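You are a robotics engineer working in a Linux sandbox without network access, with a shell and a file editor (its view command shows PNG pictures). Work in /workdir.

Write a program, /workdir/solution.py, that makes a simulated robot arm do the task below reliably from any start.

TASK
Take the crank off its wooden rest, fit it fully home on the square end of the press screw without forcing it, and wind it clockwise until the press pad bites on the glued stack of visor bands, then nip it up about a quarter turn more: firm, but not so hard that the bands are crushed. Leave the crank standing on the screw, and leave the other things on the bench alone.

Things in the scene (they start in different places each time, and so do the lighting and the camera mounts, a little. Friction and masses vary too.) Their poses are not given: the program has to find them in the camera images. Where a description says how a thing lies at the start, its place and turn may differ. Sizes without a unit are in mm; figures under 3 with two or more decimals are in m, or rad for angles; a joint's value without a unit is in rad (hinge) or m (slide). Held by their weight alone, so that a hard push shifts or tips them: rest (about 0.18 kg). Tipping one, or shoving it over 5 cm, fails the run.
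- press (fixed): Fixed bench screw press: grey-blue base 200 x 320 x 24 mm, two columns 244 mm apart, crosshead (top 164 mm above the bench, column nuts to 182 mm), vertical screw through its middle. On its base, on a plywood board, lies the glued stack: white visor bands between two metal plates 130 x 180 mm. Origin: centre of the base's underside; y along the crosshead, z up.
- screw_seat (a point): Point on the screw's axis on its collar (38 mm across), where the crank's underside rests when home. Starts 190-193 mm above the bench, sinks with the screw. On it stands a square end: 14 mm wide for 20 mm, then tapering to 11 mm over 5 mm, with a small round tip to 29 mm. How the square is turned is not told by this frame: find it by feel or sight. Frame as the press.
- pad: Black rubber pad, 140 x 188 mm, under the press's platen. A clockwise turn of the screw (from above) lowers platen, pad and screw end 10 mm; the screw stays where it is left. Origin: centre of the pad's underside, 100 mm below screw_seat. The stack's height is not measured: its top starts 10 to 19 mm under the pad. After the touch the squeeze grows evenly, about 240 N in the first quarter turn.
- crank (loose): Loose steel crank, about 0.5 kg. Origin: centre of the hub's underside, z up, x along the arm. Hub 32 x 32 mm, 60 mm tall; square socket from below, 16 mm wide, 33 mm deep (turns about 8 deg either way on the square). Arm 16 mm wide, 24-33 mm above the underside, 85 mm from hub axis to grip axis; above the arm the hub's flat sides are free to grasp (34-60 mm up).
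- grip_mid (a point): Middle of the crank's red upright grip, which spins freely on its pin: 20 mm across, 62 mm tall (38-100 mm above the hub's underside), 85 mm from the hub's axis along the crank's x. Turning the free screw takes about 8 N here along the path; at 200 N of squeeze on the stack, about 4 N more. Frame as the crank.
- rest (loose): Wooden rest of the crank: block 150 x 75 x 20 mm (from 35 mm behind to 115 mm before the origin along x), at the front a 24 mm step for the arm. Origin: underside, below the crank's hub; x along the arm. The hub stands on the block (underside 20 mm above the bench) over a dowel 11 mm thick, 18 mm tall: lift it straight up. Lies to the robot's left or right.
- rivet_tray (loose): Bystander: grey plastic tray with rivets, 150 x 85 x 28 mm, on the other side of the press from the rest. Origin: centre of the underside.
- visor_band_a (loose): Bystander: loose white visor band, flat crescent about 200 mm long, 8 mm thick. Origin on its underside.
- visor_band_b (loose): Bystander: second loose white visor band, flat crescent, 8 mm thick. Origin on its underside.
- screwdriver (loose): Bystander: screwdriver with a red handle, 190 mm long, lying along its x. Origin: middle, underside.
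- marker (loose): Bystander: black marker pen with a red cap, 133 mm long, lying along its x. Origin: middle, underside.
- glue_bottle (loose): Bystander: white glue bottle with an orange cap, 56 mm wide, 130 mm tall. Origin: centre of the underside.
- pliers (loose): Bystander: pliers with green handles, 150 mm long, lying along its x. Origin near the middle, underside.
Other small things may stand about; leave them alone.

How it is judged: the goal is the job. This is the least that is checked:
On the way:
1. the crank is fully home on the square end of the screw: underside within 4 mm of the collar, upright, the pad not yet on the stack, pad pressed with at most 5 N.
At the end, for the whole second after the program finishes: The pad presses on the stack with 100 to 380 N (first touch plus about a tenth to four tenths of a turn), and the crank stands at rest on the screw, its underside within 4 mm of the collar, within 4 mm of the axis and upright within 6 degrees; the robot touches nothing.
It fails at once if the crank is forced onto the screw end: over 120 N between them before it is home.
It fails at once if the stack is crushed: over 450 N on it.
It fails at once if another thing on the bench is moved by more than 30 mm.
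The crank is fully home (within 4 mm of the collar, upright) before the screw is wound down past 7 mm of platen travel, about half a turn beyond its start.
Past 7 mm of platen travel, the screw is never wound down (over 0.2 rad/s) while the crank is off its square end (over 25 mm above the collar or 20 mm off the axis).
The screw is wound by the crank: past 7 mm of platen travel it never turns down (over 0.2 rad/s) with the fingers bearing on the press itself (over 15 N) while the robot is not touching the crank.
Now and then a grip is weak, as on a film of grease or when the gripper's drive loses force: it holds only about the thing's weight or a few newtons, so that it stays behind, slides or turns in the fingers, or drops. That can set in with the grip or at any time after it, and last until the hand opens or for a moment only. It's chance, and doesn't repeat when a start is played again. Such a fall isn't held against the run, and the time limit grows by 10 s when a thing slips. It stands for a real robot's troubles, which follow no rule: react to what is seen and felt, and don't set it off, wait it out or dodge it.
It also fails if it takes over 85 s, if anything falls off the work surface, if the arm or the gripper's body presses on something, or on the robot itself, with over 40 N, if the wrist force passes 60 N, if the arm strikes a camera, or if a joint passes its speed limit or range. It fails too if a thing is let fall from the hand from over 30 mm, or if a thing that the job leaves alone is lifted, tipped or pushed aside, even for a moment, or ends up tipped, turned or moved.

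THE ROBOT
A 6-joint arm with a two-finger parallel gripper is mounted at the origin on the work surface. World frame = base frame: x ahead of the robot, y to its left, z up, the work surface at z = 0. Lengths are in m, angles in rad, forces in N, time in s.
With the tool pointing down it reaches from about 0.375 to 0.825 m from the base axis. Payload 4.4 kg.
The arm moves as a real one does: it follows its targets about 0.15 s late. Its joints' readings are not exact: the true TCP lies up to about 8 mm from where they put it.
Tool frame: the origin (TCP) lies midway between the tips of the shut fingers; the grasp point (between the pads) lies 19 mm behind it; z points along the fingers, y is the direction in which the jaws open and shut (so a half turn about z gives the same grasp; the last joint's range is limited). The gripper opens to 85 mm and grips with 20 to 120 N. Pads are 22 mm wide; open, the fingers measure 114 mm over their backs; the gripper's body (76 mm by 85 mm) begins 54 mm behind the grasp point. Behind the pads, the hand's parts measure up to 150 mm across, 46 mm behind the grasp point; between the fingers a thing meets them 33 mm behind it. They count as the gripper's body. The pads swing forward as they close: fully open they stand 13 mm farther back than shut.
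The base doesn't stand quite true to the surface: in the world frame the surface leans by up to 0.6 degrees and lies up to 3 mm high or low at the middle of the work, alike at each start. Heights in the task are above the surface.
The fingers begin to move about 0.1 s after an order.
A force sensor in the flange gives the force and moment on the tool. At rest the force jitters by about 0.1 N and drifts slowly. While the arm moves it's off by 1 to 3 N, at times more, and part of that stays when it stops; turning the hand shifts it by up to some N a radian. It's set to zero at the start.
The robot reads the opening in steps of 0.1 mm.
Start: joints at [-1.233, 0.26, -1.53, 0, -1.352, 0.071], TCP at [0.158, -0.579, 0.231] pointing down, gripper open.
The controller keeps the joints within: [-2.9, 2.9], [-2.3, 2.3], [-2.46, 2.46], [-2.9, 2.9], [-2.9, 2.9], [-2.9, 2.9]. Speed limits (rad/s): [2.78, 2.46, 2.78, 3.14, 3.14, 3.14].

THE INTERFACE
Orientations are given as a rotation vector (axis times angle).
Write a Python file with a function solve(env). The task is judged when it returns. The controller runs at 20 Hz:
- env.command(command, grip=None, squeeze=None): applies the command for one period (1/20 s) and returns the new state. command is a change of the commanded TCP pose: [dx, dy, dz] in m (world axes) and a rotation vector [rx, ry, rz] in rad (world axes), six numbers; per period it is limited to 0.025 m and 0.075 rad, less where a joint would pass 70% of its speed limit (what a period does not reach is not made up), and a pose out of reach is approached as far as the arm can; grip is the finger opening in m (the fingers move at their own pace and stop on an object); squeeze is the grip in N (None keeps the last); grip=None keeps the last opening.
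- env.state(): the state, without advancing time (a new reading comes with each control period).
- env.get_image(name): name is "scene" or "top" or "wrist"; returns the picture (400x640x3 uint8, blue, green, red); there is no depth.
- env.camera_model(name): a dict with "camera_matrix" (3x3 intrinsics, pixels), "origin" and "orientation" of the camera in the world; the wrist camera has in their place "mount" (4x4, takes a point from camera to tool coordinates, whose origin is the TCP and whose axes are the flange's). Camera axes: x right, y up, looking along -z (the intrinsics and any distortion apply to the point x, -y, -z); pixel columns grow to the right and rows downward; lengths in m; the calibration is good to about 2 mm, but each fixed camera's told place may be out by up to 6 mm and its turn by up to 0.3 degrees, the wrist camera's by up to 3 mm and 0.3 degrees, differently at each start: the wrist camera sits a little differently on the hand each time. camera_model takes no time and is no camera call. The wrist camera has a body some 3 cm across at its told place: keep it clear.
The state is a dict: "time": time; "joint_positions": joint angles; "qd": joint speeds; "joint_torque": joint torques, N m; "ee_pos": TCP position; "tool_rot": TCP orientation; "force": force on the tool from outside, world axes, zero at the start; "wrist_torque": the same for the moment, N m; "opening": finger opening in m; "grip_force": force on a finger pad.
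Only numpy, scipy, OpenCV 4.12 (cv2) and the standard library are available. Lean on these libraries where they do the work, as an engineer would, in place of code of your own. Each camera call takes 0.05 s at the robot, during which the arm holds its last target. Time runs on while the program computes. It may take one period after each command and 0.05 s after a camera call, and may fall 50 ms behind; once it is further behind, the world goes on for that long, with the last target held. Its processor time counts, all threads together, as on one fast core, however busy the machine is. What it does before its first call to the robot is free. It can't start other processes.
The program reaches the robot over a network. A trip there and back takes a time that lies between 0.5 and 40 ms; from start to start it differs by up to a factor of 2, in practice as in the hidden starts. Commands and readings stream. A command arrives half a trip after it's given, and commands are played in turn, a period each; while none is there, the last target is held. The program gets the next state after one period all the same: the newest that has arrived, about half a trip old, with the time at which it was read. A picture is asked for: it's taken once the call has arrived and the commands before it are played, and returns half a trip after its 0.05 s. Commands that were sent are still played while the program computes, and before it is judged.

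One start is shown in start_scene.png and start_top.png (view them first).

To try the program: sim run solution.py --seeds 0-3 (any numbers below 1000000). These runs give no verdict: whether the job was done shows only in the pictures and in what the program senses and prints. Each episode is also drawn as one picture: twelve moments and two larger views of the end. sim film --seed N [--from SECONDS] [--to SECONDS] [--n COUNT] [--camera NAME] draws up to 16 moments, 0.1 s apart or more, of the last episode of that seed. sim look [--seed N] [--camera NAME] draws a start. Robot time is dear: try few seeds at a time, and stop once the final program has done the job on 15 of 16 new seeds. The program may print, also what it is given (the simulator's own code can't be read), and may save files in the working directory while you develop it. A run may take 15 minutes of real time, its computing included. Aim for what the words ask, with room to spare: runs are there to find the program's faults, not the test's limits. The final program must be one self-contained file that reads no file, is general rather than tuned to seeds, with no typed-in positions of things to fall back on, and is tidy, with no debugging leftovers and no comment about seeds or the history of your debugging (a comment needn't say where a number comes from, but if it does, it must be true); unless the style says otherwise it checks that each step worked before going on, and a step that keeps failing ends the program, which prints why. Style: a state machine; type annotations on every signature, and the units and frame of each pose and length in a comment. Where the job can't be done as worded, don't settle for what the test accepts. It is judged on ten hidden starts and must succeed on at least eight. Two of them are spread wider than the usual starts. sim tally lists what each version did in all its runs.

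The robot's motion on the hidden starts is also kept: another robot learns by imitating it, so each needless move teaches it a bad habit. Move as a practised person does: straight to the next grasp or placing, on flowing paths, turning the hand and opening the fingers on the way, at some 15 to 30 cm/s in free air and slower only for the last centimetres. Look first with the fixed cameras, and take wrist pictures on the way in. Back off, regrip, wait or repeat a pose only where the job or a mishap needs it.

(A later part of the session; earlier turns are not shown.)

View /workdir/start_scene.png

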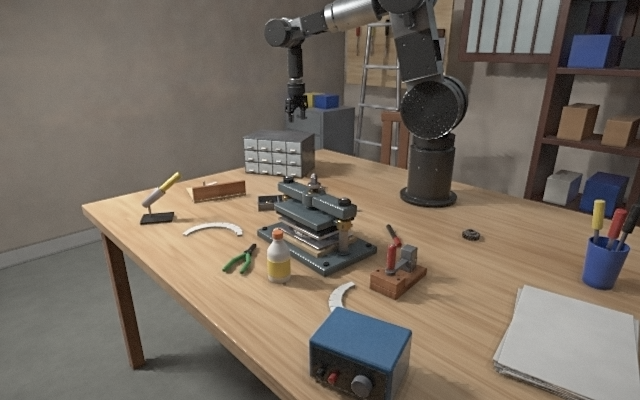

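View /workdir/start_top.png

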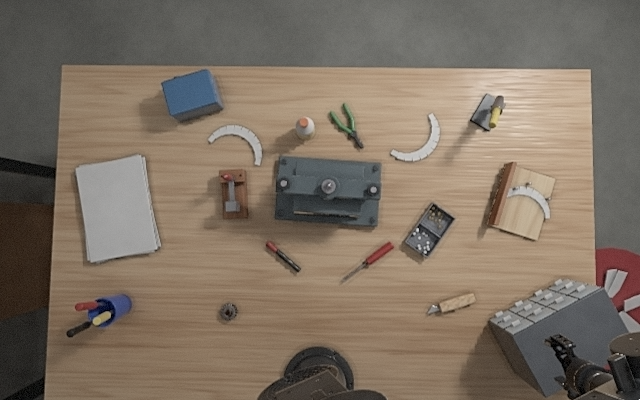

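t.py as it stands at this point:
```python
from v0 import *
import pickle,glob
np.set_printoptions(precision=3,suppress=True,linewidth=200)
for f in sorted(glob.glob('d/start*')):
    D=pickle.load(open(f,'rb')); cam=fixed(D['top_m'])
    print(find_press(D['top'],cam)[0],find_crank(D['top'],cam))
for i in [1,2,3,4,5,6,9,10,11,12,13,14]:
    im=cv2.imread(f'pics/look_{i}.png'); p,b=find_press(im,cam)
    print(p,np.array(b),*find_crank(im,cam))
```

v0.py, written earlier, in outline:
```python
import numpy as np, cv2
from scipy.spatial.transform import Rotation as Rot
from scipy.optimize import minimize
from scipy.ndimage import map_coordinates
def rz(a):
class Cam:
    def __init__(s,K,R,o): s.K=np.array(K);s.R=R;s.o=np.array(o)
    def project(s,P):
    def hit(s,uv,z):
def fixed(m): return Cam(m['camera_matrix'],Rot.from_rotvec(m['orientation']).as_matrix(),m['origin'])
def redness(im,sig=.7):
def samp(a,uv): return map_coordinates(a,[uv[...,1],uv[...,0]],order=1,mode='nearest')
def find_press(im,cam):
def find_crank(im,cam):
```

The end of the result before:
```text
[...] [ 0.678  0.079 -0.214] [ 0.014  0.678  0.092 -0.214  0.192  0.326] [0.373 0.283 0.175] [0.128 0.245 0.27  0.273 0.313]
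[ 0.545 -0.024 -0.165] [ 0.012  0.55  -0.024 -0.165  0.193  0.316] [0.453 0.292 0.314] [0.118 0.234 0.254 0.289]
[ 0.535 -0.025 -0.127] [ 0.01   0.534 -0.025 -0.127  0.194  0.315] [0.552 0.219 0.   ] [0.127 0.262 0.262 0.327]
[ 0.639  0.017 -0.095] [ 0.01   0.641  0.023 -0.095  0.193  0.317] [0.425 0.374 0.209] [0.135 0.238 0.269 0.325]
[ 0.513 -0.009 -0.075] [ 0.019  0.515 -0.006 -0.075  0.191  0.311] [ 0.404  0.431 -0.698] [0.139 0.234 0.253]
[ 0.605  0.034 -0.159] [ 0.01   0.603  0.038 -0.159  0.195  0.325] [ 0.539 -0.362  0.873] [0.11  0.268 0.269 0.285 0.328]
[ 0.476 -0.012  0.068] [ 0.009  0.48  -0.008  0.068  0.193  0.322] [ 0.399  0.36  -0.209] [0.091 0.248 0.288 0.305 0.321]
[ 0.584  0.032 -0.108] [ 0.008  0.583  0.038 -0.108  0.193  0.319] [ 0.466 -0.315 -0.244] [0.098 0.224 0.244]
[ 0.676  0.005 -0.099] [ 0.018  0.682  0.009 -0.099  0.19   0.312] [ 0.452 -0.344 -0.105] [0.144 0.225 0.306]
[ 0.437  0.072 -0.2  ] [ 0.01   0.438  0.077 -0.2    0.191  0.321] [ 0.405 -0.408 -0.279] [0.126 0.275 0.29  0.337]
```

```bash
cd /workdir; cat v0.py > probe1.py; cat >> probe1.py <<'E'
import pickle,time
def down(yaw): return rz(yaw)@np.diag([1.,-1,-1])
def solve(env):
    s=env.state(); log=[]; pics=[]
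    im=env.get_image('top'); cam=fixed(env.camera_model('top'))
    press,_=find_press(im,cam); crank,_=find_crank(im,cam); print(press,crank)
    T={'p':np.array(s['ee_pos']),'R':Rot.from_rotvec(s['tool_rot']).as_matrix(),'tag':''}
    def step(p,R,**k):
        s=env.command(np.r_[p-T['p'],Rot.from_matrix(R@T['R'].T).as_rotvec()],**k); T['p']=p;T['R']=R
        log.append(dict(s,cp=p,cR=R,tag=T['tag'])); return s
    def snap(tag):
        a=env.state(); im=env.get_image('wrist'); pics.append((tag,im,a,env.state(),len(log)))
    def go(p,yaw,v=.25,every=0):
        p=np.array(p);p0=T['p'];R0=T['R'];rv=Rot.from_matrix(down(yaw)@R0.T).as_rotvec()
        n=int(max(np.linalg.norm(p-p0)/v,np.linalg.norm(rv)/.8,.4)*1.5*20)
        for i in range(1,n+1):
            u=i/n;u=u*u*(3-2*u); step(p0+(p-p0)*u,Rot.from_rotvec(rv*u).as_matrix()@R0)
            if every and i%every==0: snap('mv')
    def hold(n):
        for i in range(n): step(T['p'],T['R'])
    go([.4,-.35,.3],-.6)
    go([press[0],press[1]-.08,.27],0);hold(8);snap('s1')
    go([press[0],press[1]-.04,.27],0);hold(8);snap('s2')
    go([press[0],press[1],.26],0);hold(8);snap('s3')
    go([press[0],press[1]+.08,.27],0,v=.1,every=4);hold(8);snap('s4')
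    go([press[0]-.085,press[1],.29],0);hold(10);snap('s5')
    T['tag']='circ'; th=0
    for i in range(170):
        th+=min(i/10,1,(170-i)/10)*1.6*.05
        step(np.array([press[0]-.085*np.cos(th),press[1]+.085*np.sin(th),.29]),T['R'])
    hold(10);T['tag']=''
    go([crank[0],crank[1],.26],crank[2]);hold(8);snap('c1')
    go([crank[0],crank[1],.16],crank[2]);hold(8);snap('c2')
    go([crank[0],crank[1],.10],crank[2]);hold(8);snap('c3')
    go([crank[0],crank[1],.058],crank[2]);hold(8);snap('c4')
    T['tag']='grasp'
    for i in range(20): step(T['p'],T['R'],grip=0.0,squeeze=100)
    snap('c5');T['tag']='lift'
    go([crank[0],crank[1],.10],crank[2],v=.05)
    go([crank[0],crank[1],.28],crank[2]);hold(8);snap('c6')
    go([press[0],press[1]+.06,.28],0);hold(8);snap('h1')
    go([press[0],press[1]+.0,.27],0);hold(8);snap('h2')
    go([press[0],press[1]-.04,.27],0);hold(8);snap('h3')
    pickle.dump(dict(log=log,pics=pics,press=press,crank=crank,top=im,top_m=env.camera_model('top'),wm=env.camera_model('wrist')),open(f'd/p1_{time.time_ns()}.pkl','wb'))
E
sim run probe1.py --seeds 0; ls d pics
```

```text
seed 0: ran (35.88 s, 0.07 s of it while the program computed)
  peaks (forces smoothed over 0.04 s; joint_speed as a share of its limit): {'wrist_N': 31.6, 'joint_speed': 0.23}
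  printed:
    [ 0.66183546 -0.02425767 -0.15118712] [0.34596262 0.35556345 0.17453293]
seed 0 drawn, picture: /workdir/pics/film_3_0.png
1 run
d:
p1_1799217107376319677.pkl
start_1799216795756958983.pkl
start_1799216795882029327.pkl

pics:
film_3_0.png
look_1.png
look_10.png
look_11.png
look_12.png
look_13.png
look_14.png
look_2.png
look_3.png
look_4.png
look_5.png
look_6.png
look_7.png
look_8.png
look_9.png
```

```bash
cd /workdir; cat > t.py <<'E'
import pickle,glob,cv2,numpy as np
np.set_printoptions(precision=4,suppress=True,linewidth=200)
D=pickle.load(open(sorted(glob.glob('d/p1*'))[-1],'rb'))
P={p[0]:p for p in D['pics']}
for p in D['pics']: print(p[0],p[2]['time'],p[3]['time'],p[2]['ee_pos'],p[3]['ee_pos'],p[3]['force'],p[3]['wrist_torque'],p[3]['opening'],p[3]['grip_force'])
k=['s1','s2','s3','s5','c1','c2','c3','c4','c5','c6','h1','h3']
c=[P[x][1] for x in k]
cv2.imwrite('m.png',np.vstack([np.hstack(c[i:i+3]) for i in (0,3,6,9)]))
E
python3 t.py
```

View /workdir/m.png

View /workdir/pics/film_3_0.png

```text
s1 4.6833 4.7583 [ 0.6615 -0.1051  0.2702] [ 0.6615 -0.1051  0.2702] [-9.9012 -4.9157 -0.2613] [-0.1606  0.342   0.0848] 0.085426 0.0
s2 5.7583 5.825 [ 0.6618 -0.0643  0.2719] [ 0.6619 -0.0644  0.2718] [-9.7536 -4.9518 -0.346 ] [-0.1561  0.336   0.0766] 0.085426 0.0
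s3 6.825 6.8917 [ 0.6619 -0.0244  0.2608] [ 0.6619 -0.0243  0.2609] [-9.8981 -4.8877 -0.012 ] [-0.1499  0.3396  0.0775] 0.085426 0.0
mv 7.0917 7.1667 [ 0.662  -0.0243  0.2608] [ 0.662  -0.0229  0.2608] [-9.673  -4.5682  0.451 ] [-0.164   0.3301  0.086 ] 0.085426 0.0
mv 7.3667 7.4333 [ 0.6622 -0.0156  0.2608] [ 0.6623 -0.0113  0.261 ] [-9.6357 -4.9356 -0.1814] [-0.1786  0.3263  0.0748] 0.085426 0.0
mv 7.6333 7.7 [0.6625 0.0012 0.2623] [0.6612 0.0065 0.2625] [-9.903  -4.6996 -0.4586] [-0.1655  0.3382  0.0709] 0.085426 0.0
mv 7.9 7.975 [0.6604 0.0205 0.2642] [0.6612 0.0267 0.2663] [-10.2335  -5.0544  -0.2174] [-0.1531  0.3382  0.0779] 0.085426 0.0
mv 8.175 8.2417 [0.6621 0.0391 0.2699] [0.662  0.0432 0.2707] [-9.9041 -4.9396  0.1994] [-0.1687  0.3407  0.0779] 0.085426 0.0
mv 8.4417 8.5167 [0.6622 0.0518 0.2728] [0.6622 0.0538 0.273 ] [-9.9383 -4.6951 -0.2401] [-0.1605  0.3324  0.0804] 0.085426 0.0
s4 8.9167 8.9833 [0.6619 0.0553 0.2702] [0.6619 0.0553 0.2702] [-9.884  -4.86    0.2088] [-0.1539  0.3287  0.0814] 0.085426 0.0
s5 10.1833 10.25 [ 0.5775 -0.0237  0.2904] [ 0.577  -0.0239  0.2898] [-10.101   -4.7203   0.2162] [-0.1471  0.3255  0.0766] 0.085426 0.0
c1 22.2 22.275 [0.3462 0.3543 0.2595] [0.3462 0.3543 0.2595] [-10.4842  -6.2932  -0.1753] [-0.1968  0.354   0.0911] 0.085426 0.0
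c2 23.275 23.3417 [0.3469 0.3564 0.1613] [0.3467 0.3561 0.1609] [-10.0588  -5.9417  -0.0762] [-0.1891  0.3548  0.0935] 0.085426 0.0
c3 24.3417 24.4083 [0.3452 0.3543 0.0984] [0.3456 0.3547 0.0994] [-10.6116  -6.1647   0.1369] [-0.2075  0.357   0.0936] 0.085426 0.0
c4 25.4083 25.4833 [0.3451 0.3542 0.0563] [0.3455 0.3546 0.0572] [-10.3995  -6.0891   0.2095] [-0.1947  0.3587  0.097 ] 0.085426 0.0
c5 26.4833 26.55 [0.3463 0.3556 0.0593] [0.3463 0.3556 0.0593] [-8.473  -5.6692  4.0122] [0.0724 0.0714 0.0739] 0.030371 98.41427206993103
c6 29.25 29.3167 [0.3457 0.3556 0.2815] [0.3457 0.3555 0.2815] [-10.206   -6.1889  -4.7161] [-0.2065  0.3876  0.0872] 0.030371 99.13605093955994
h1 32.3667 32.4417 [0.6614 0.036  0.2803] [0.6614 0.036  0.2803] [-10.0437  -4.6072  -4.6079] [-0.1405  0.3679  0.0785] 0.030371 99.26068782806396
h2 33.4417 33.5083 [ 0.6621 -0.0248  0.2721] [ 0.6621 -0.0248  0.2718] [-9.8987 -4.0709 -4.323 ] [-0.1328  0.3662  0.081 ] 0.030371 99.28366541862488
h3 34.5083 34.575 [ 0.6623 -0.0647  0.2698] [ 0.6623 -0.0647  0.2698] [-9.5751 -5.1261 -4.7283] [-0.1502  0.3592  0.0742] 0.030371 99.19766664505005
```

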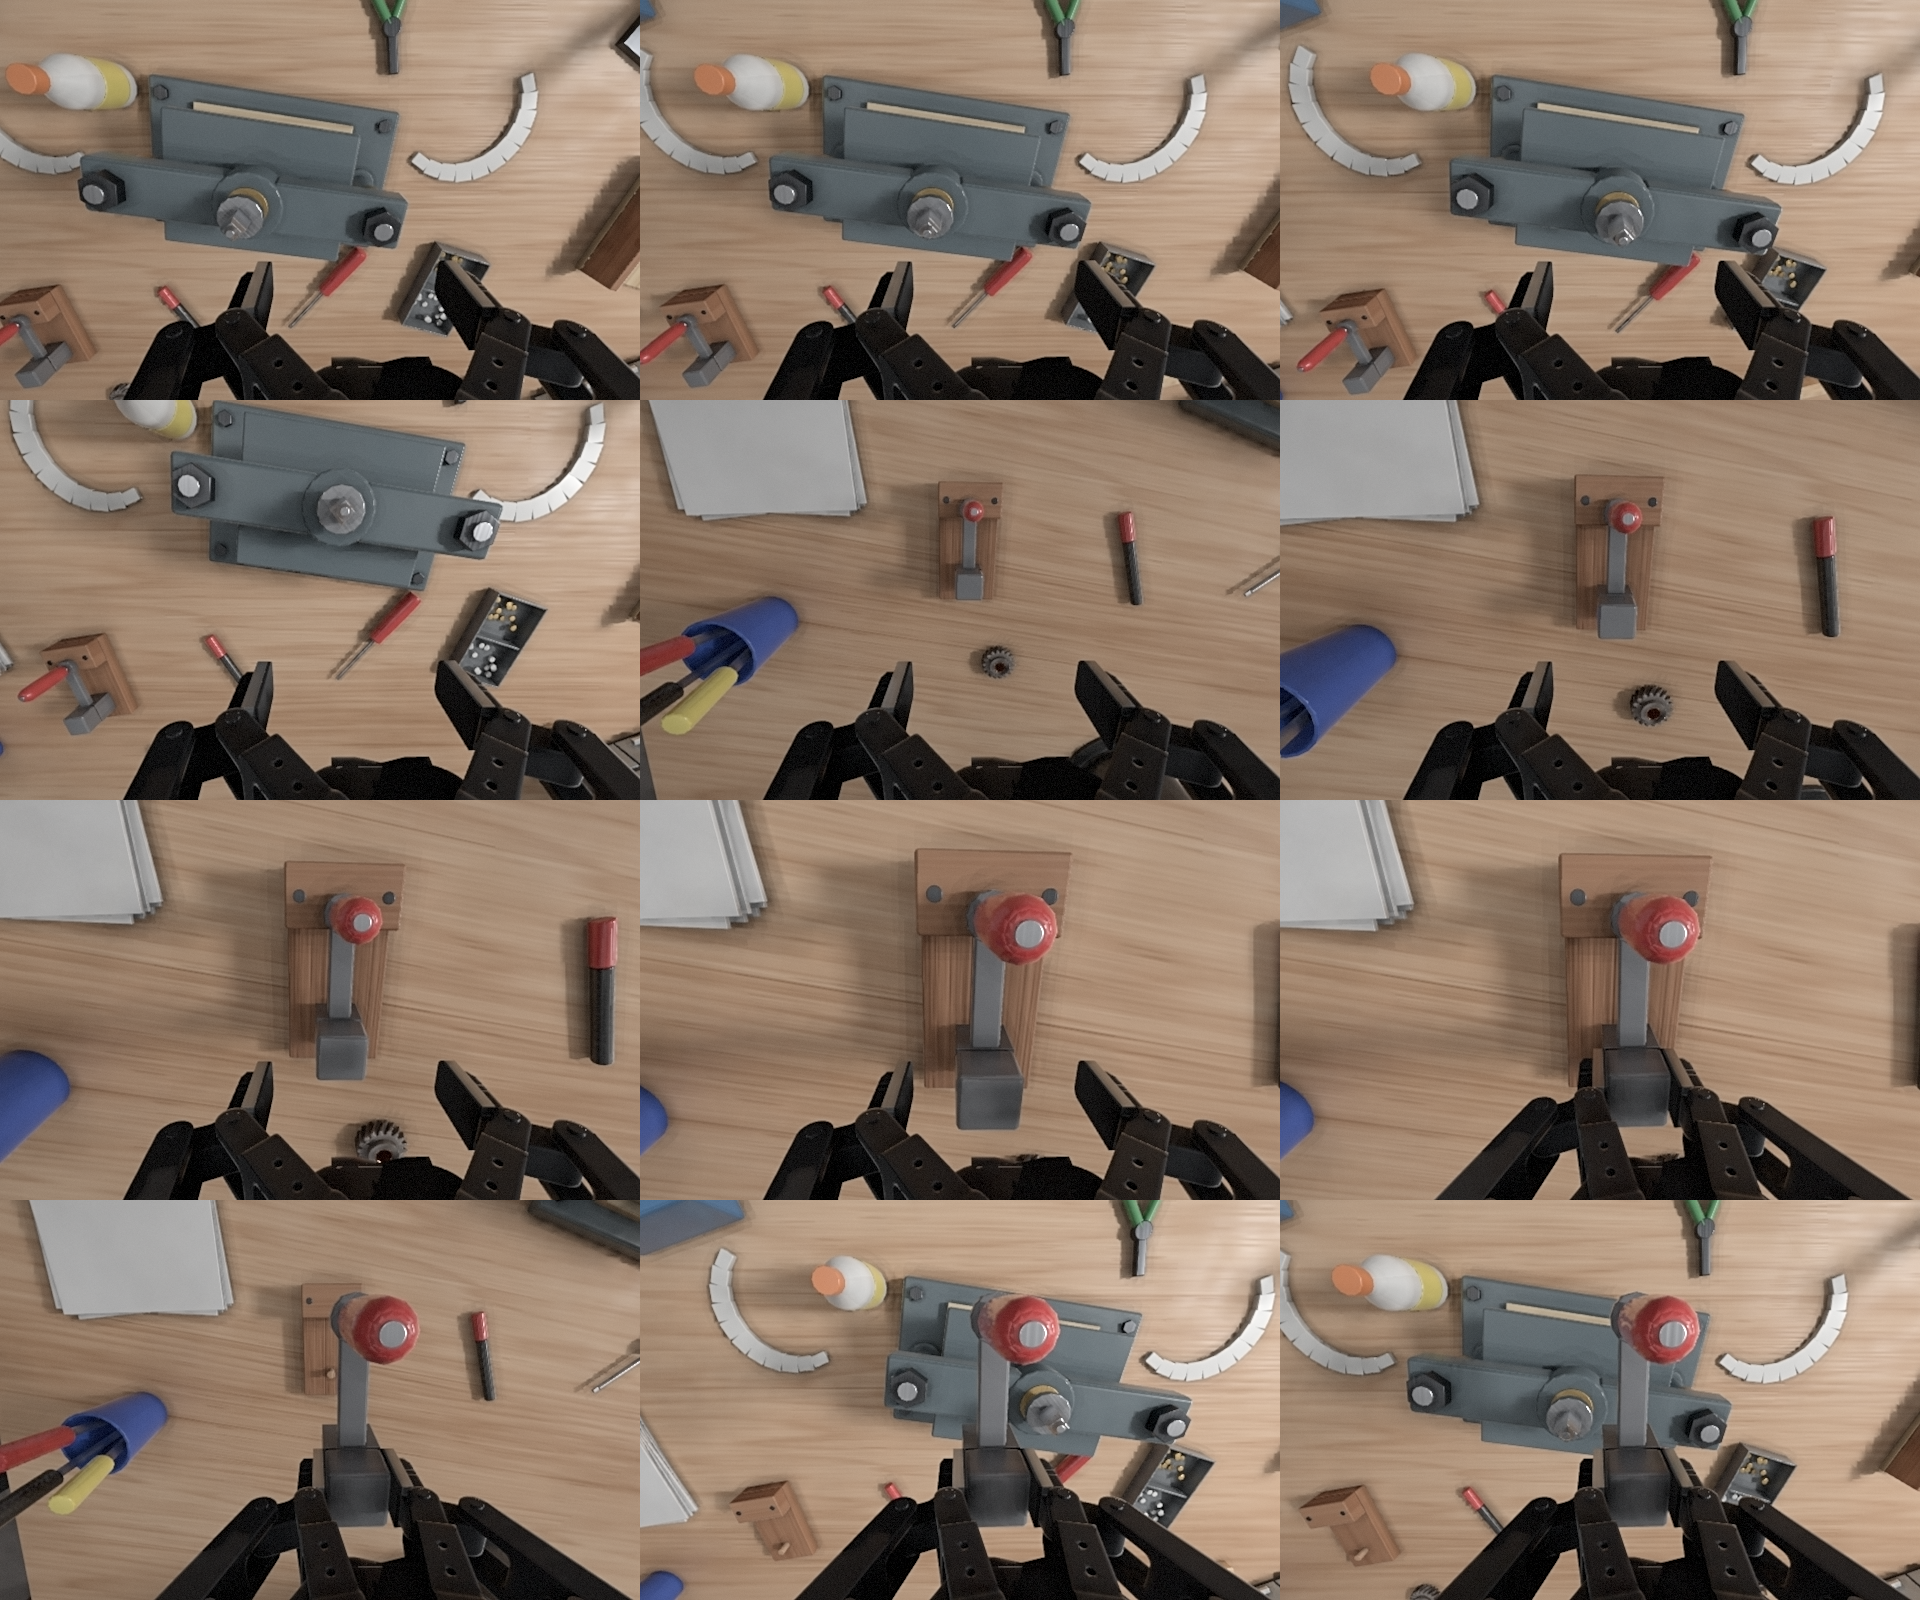

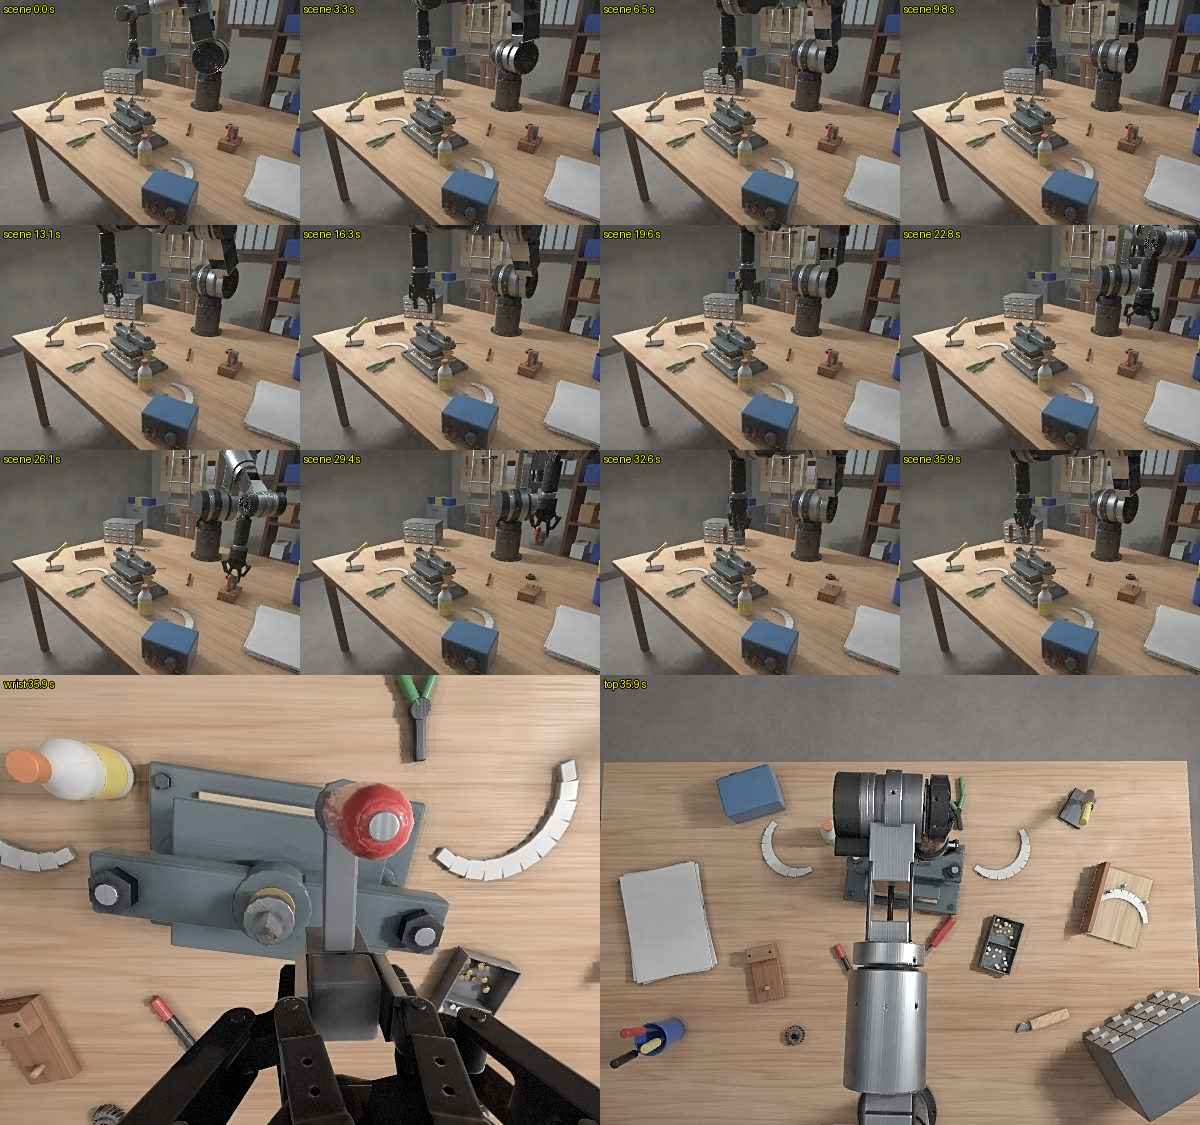

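```bash
cd /workdir; cat > plot.py <<'E'
import numpy as np,cv2
COL=[(0,0,220),(0,150,0),(220,0,0),(0,140,200),(160,0,160),(0,0,0)]
def plot(panels,fn='m.png',W=1500,H=240):
    out=[]
    for title,x,ys in panels:
        im=np.full((H,W,3),255,np.uint8); x=np.asarray(x,float); ys=np.asarray(ys,float).reshape(len(x),-1)
        lo,hi=np.nanmin(ys),np.nanmax(ys); hi+=1e-9; x0,x1=x.min(),x.max()+1e-9
        X=lambda v:(60+(v-x0)/(x1-x0)*(W-70)); Y=lambda v:(H-20-(v-lo)/(hi-lo)*(H-40))
        def ticks(a,b,n):
            st=10**np.floor(np.log10((b-a)/n)); st*=min(m for m in (1,2,5,10) if st*m>=(b-a)/n); return np.arange(np.ceil(a/st)*st,b,st)
        for v in ticks(lo,hi,8): cv2.line(im,(60,int(Y(v))),(W,int(Y(v))),(225,)*3); cv2.putText(im,f'{v:.4g}',(2,int(Y(v))+4),0,.4,(0,0,0))
        for v in ticks(x0,x1,25): cv2.line(im,(int(X(v)),15),(int(X(v)),H-20),(225,)*3); cv2.putText(im,f'{v:.4g}',(int(X(v))-8,H-5),0,.4,(0,0,0))
        for k in range(ys.shape[1]):
            ok=np.isfinite(ys[:,k]); cv2.polylines(im,[np.c_[X(x[ok]),Y(ys[ok,k])].astype(np.int32)],False,COL[k%6],1,cv2.LINE_AA)
        cv2.putText(im,title,(70,12),0,.45,(0,0,0)); out.append(im)
    cv2.imwrite(fn,np.vstack(out))
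E
cat > t.py <<'E'
import pickle,glob,cv2,numpy as np
from v0 import *
from plot import plot
D=pickle.load(open(sorted(glob.glob('d/p1*'))[-1],'rb'))
M=np.array(D['wm']['mount']);c=[]
for p in D['pics']:
    if p[0][0] in 'c' or p[0]=='h2': continue
    s=p[3];R=Rot.from_rotvec(s['tool_rot']).as_matrix();cam=Cam(D['wm']['camera_matrix'],R@M[:3,:3],s['ee_pos']+R@M[:3,3])
    u,v=cam.project(np.r_[D['press'][:2],.2]).astype(int)
    c.append(cv2.resize(p[1][v-40:v+40,u-40:u+40],None,fx=6,fy=6,interpolation=cv2.INTER_CUBIC))
c=c[:5]+c[6:]
cv2.imwrite('m.png',np.vstack([np.hstack(c[i:i+4]) for i in (0,4,8)]))
L=D['log'];g=lambda k:np.array([l[k] for l in L]);t=g('time')
cp=g('cp');lag=np.array([np.interp(t-.13,t,cp[:,k]) for k in range(3)]).T
rot=np.array([Rot.from_matrix(Rot.from_rotvec(l['tool_rot']).as_matrix()@l['cR'].T).as_rotvec() for l in L])
plot([('F',t,g('force')),('M',t,g('wrist_torque')),('pos',t,g('ee_pos')),('err lag mm',t,np.clip(1e3*(g('ee_pos')-lag),-6,6)),('rot err',t,np.clip(rot,-.01,.01)),('q',t,g('joint_positions'))],'m2.png')
print(np.diff(t)[:60])
E
python3 t.py
```

View /workdir/m.png

View /workdir/m2.png

```text
[0.05 0.05 0.05 0.05 0.05 0.05 0.05 0.05 0.05 0.05 0.05 0.05 0.05 0.05
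 0.05 0.05 0.05 0.05 0.05 0.05 0.05 0.05 0.05 0.05 0.05 0.05 0.05 0.05
 0.05 0.05 0.05 0.05 0.05 0.05 0.05 0.05 0.05 0.05 0.05 0.05 0.05 0.05
 0.05 0.05 0.05 0.05 0.05 0.05 0.05 0.05 0.05 0.05 0.05 0.05 0.05 0.05
 0.05 0.05 0.05 0.05]
```

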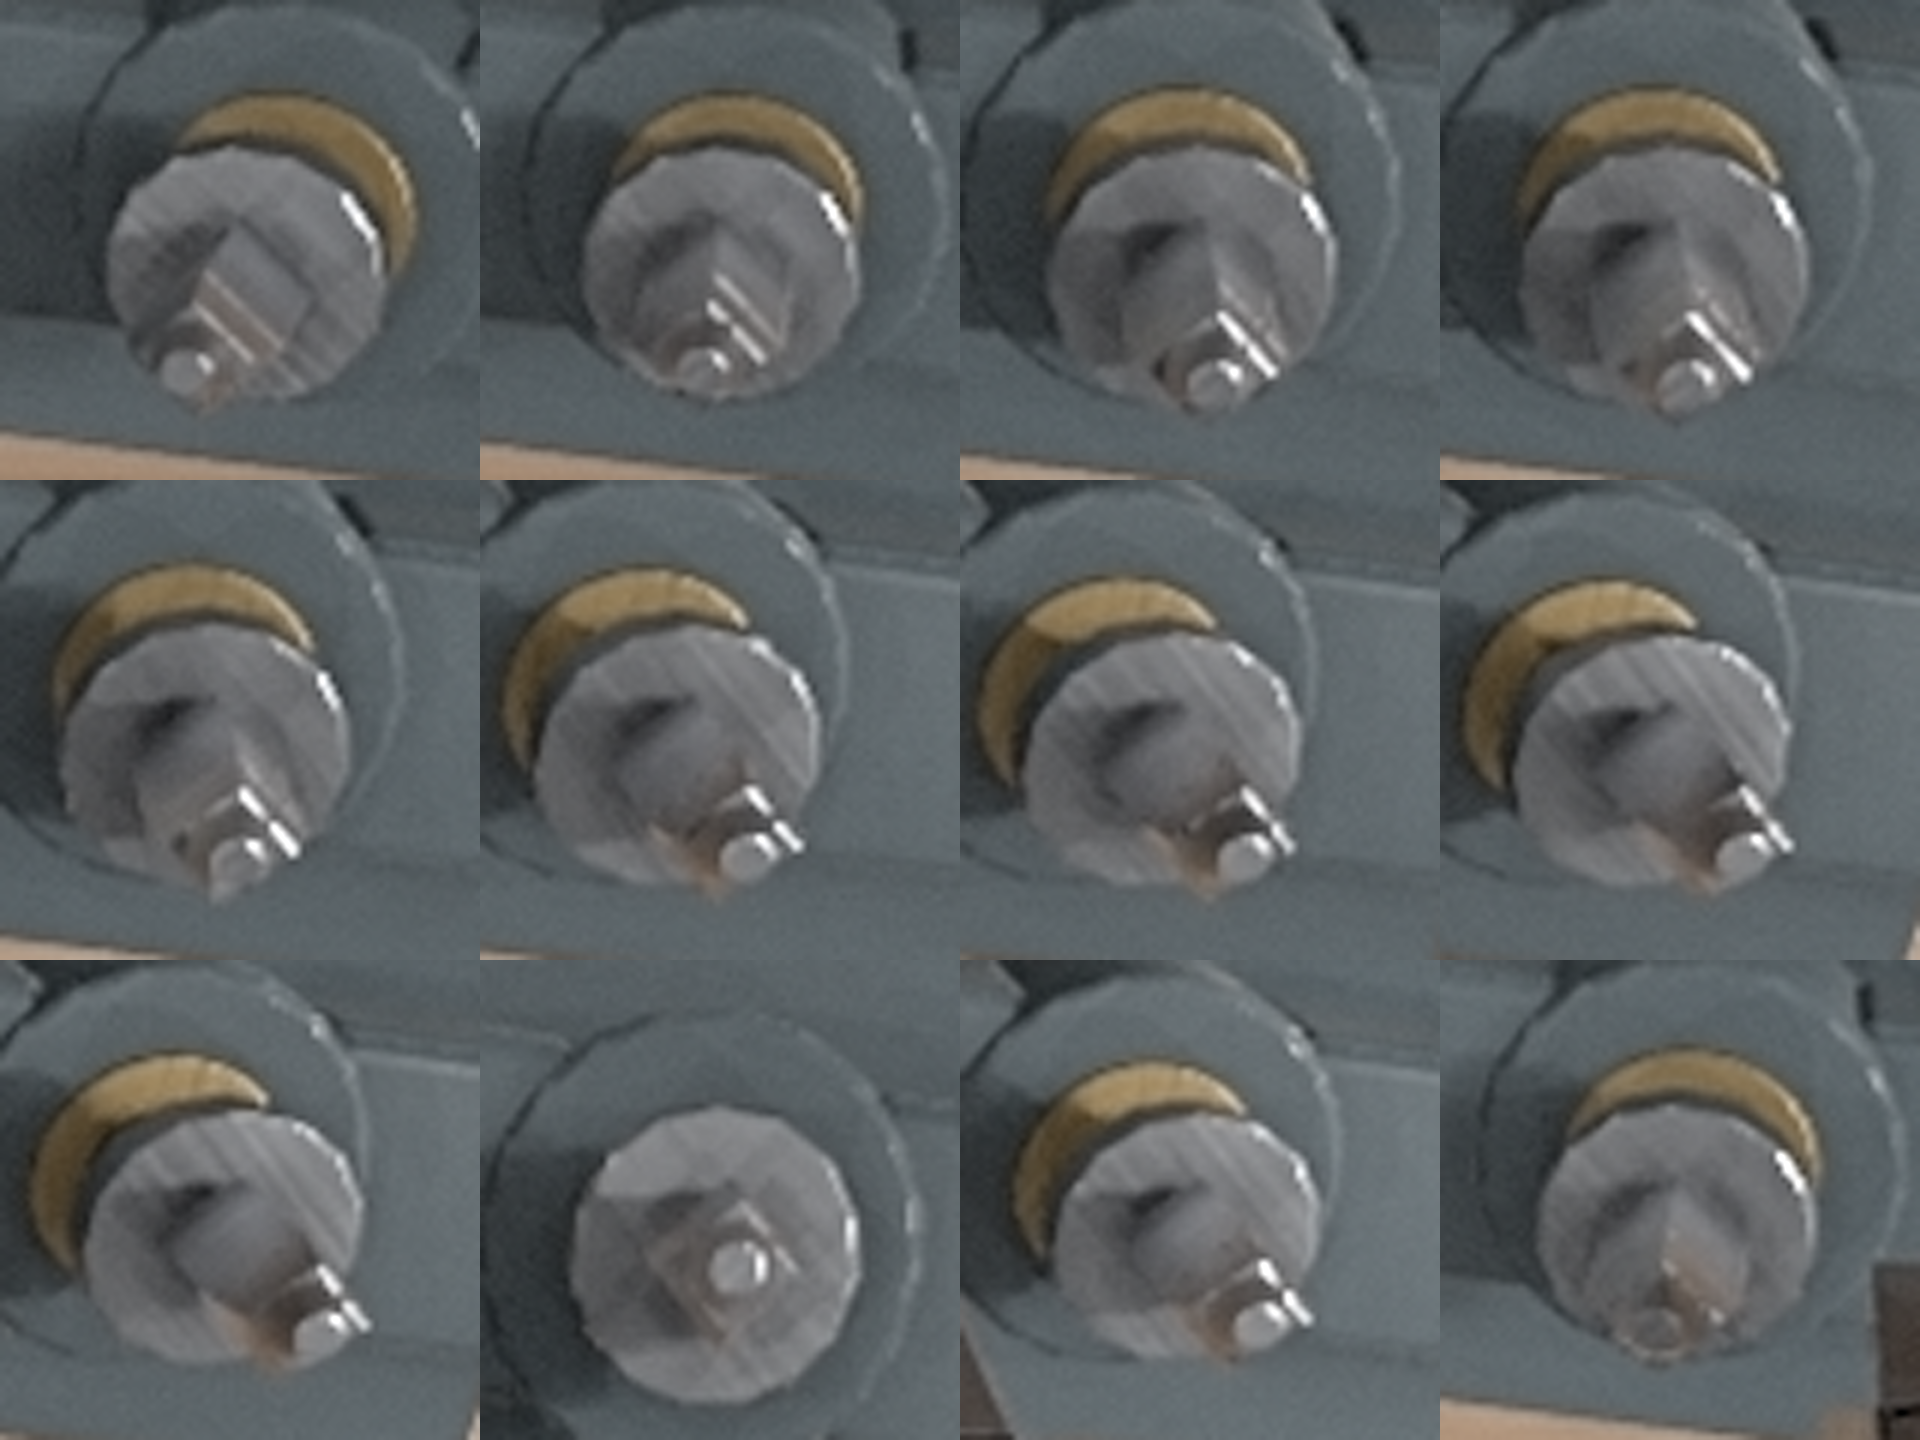

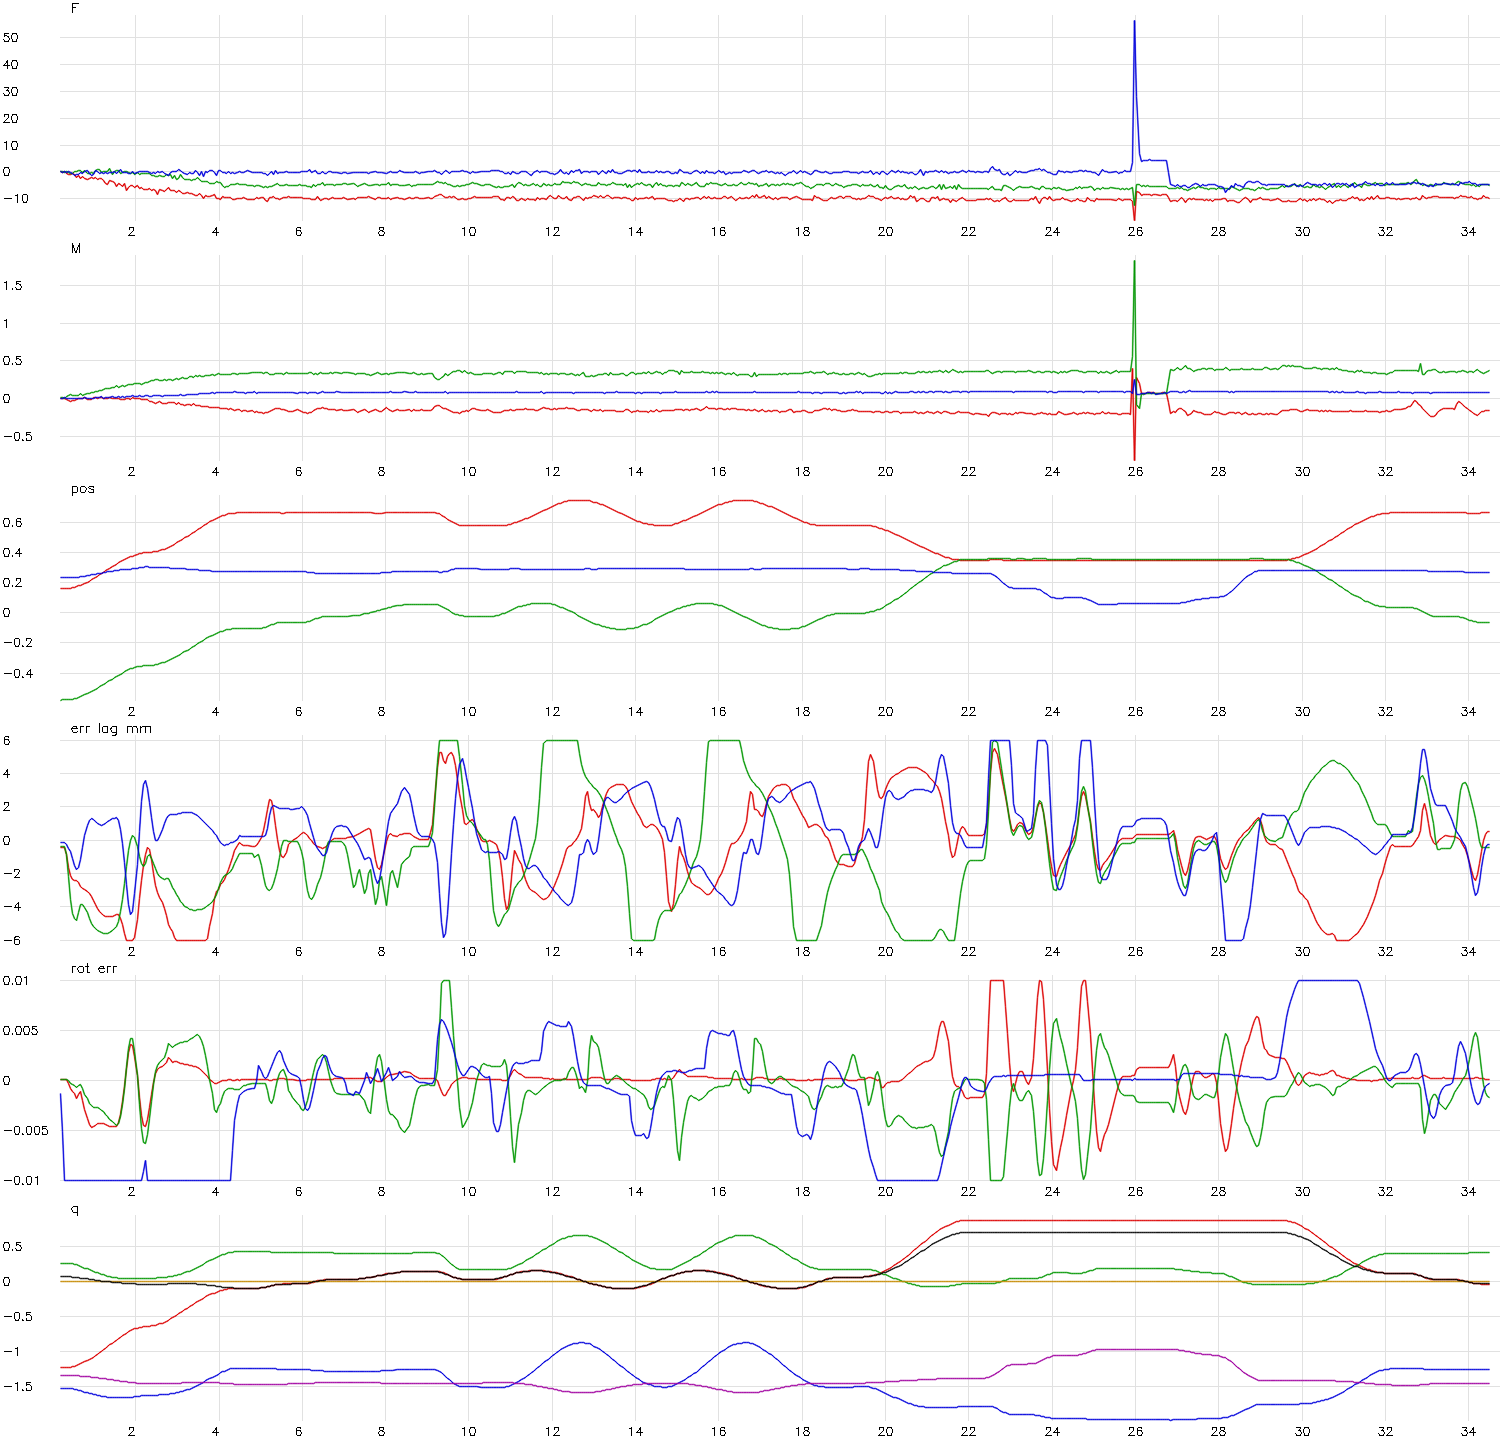

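```bash
cd /workdir; cat > t.py <<'E'
import pickle,glob,cv2,numpy as np
D=pickle.load(open(sorted(glob.glob('d/p1*'))[-1],'rb'))
P={p[0]:p for p in D['pics']}
c=[cv2.resize(P[k][1][60:350,280:440],None,fx=3,fy=3,interpolation=cv2.INTER_CUBIC) for k in ['c3','c4','c6','h2']]
d=[cv2.resize(P[k][1][y:y+120,x:x+160],None,fx=4,fy=4,interpolation=cv2.INTER_CUBIC) for k,x,y in [('s5',0,225),('s3',130,140),('s3',400,170)]]
cv2.imwrite('m.png',np.vstack([np.hstack(c),np.hstack(d)]))
E
python3 t.py
```

View /workdir/m.png

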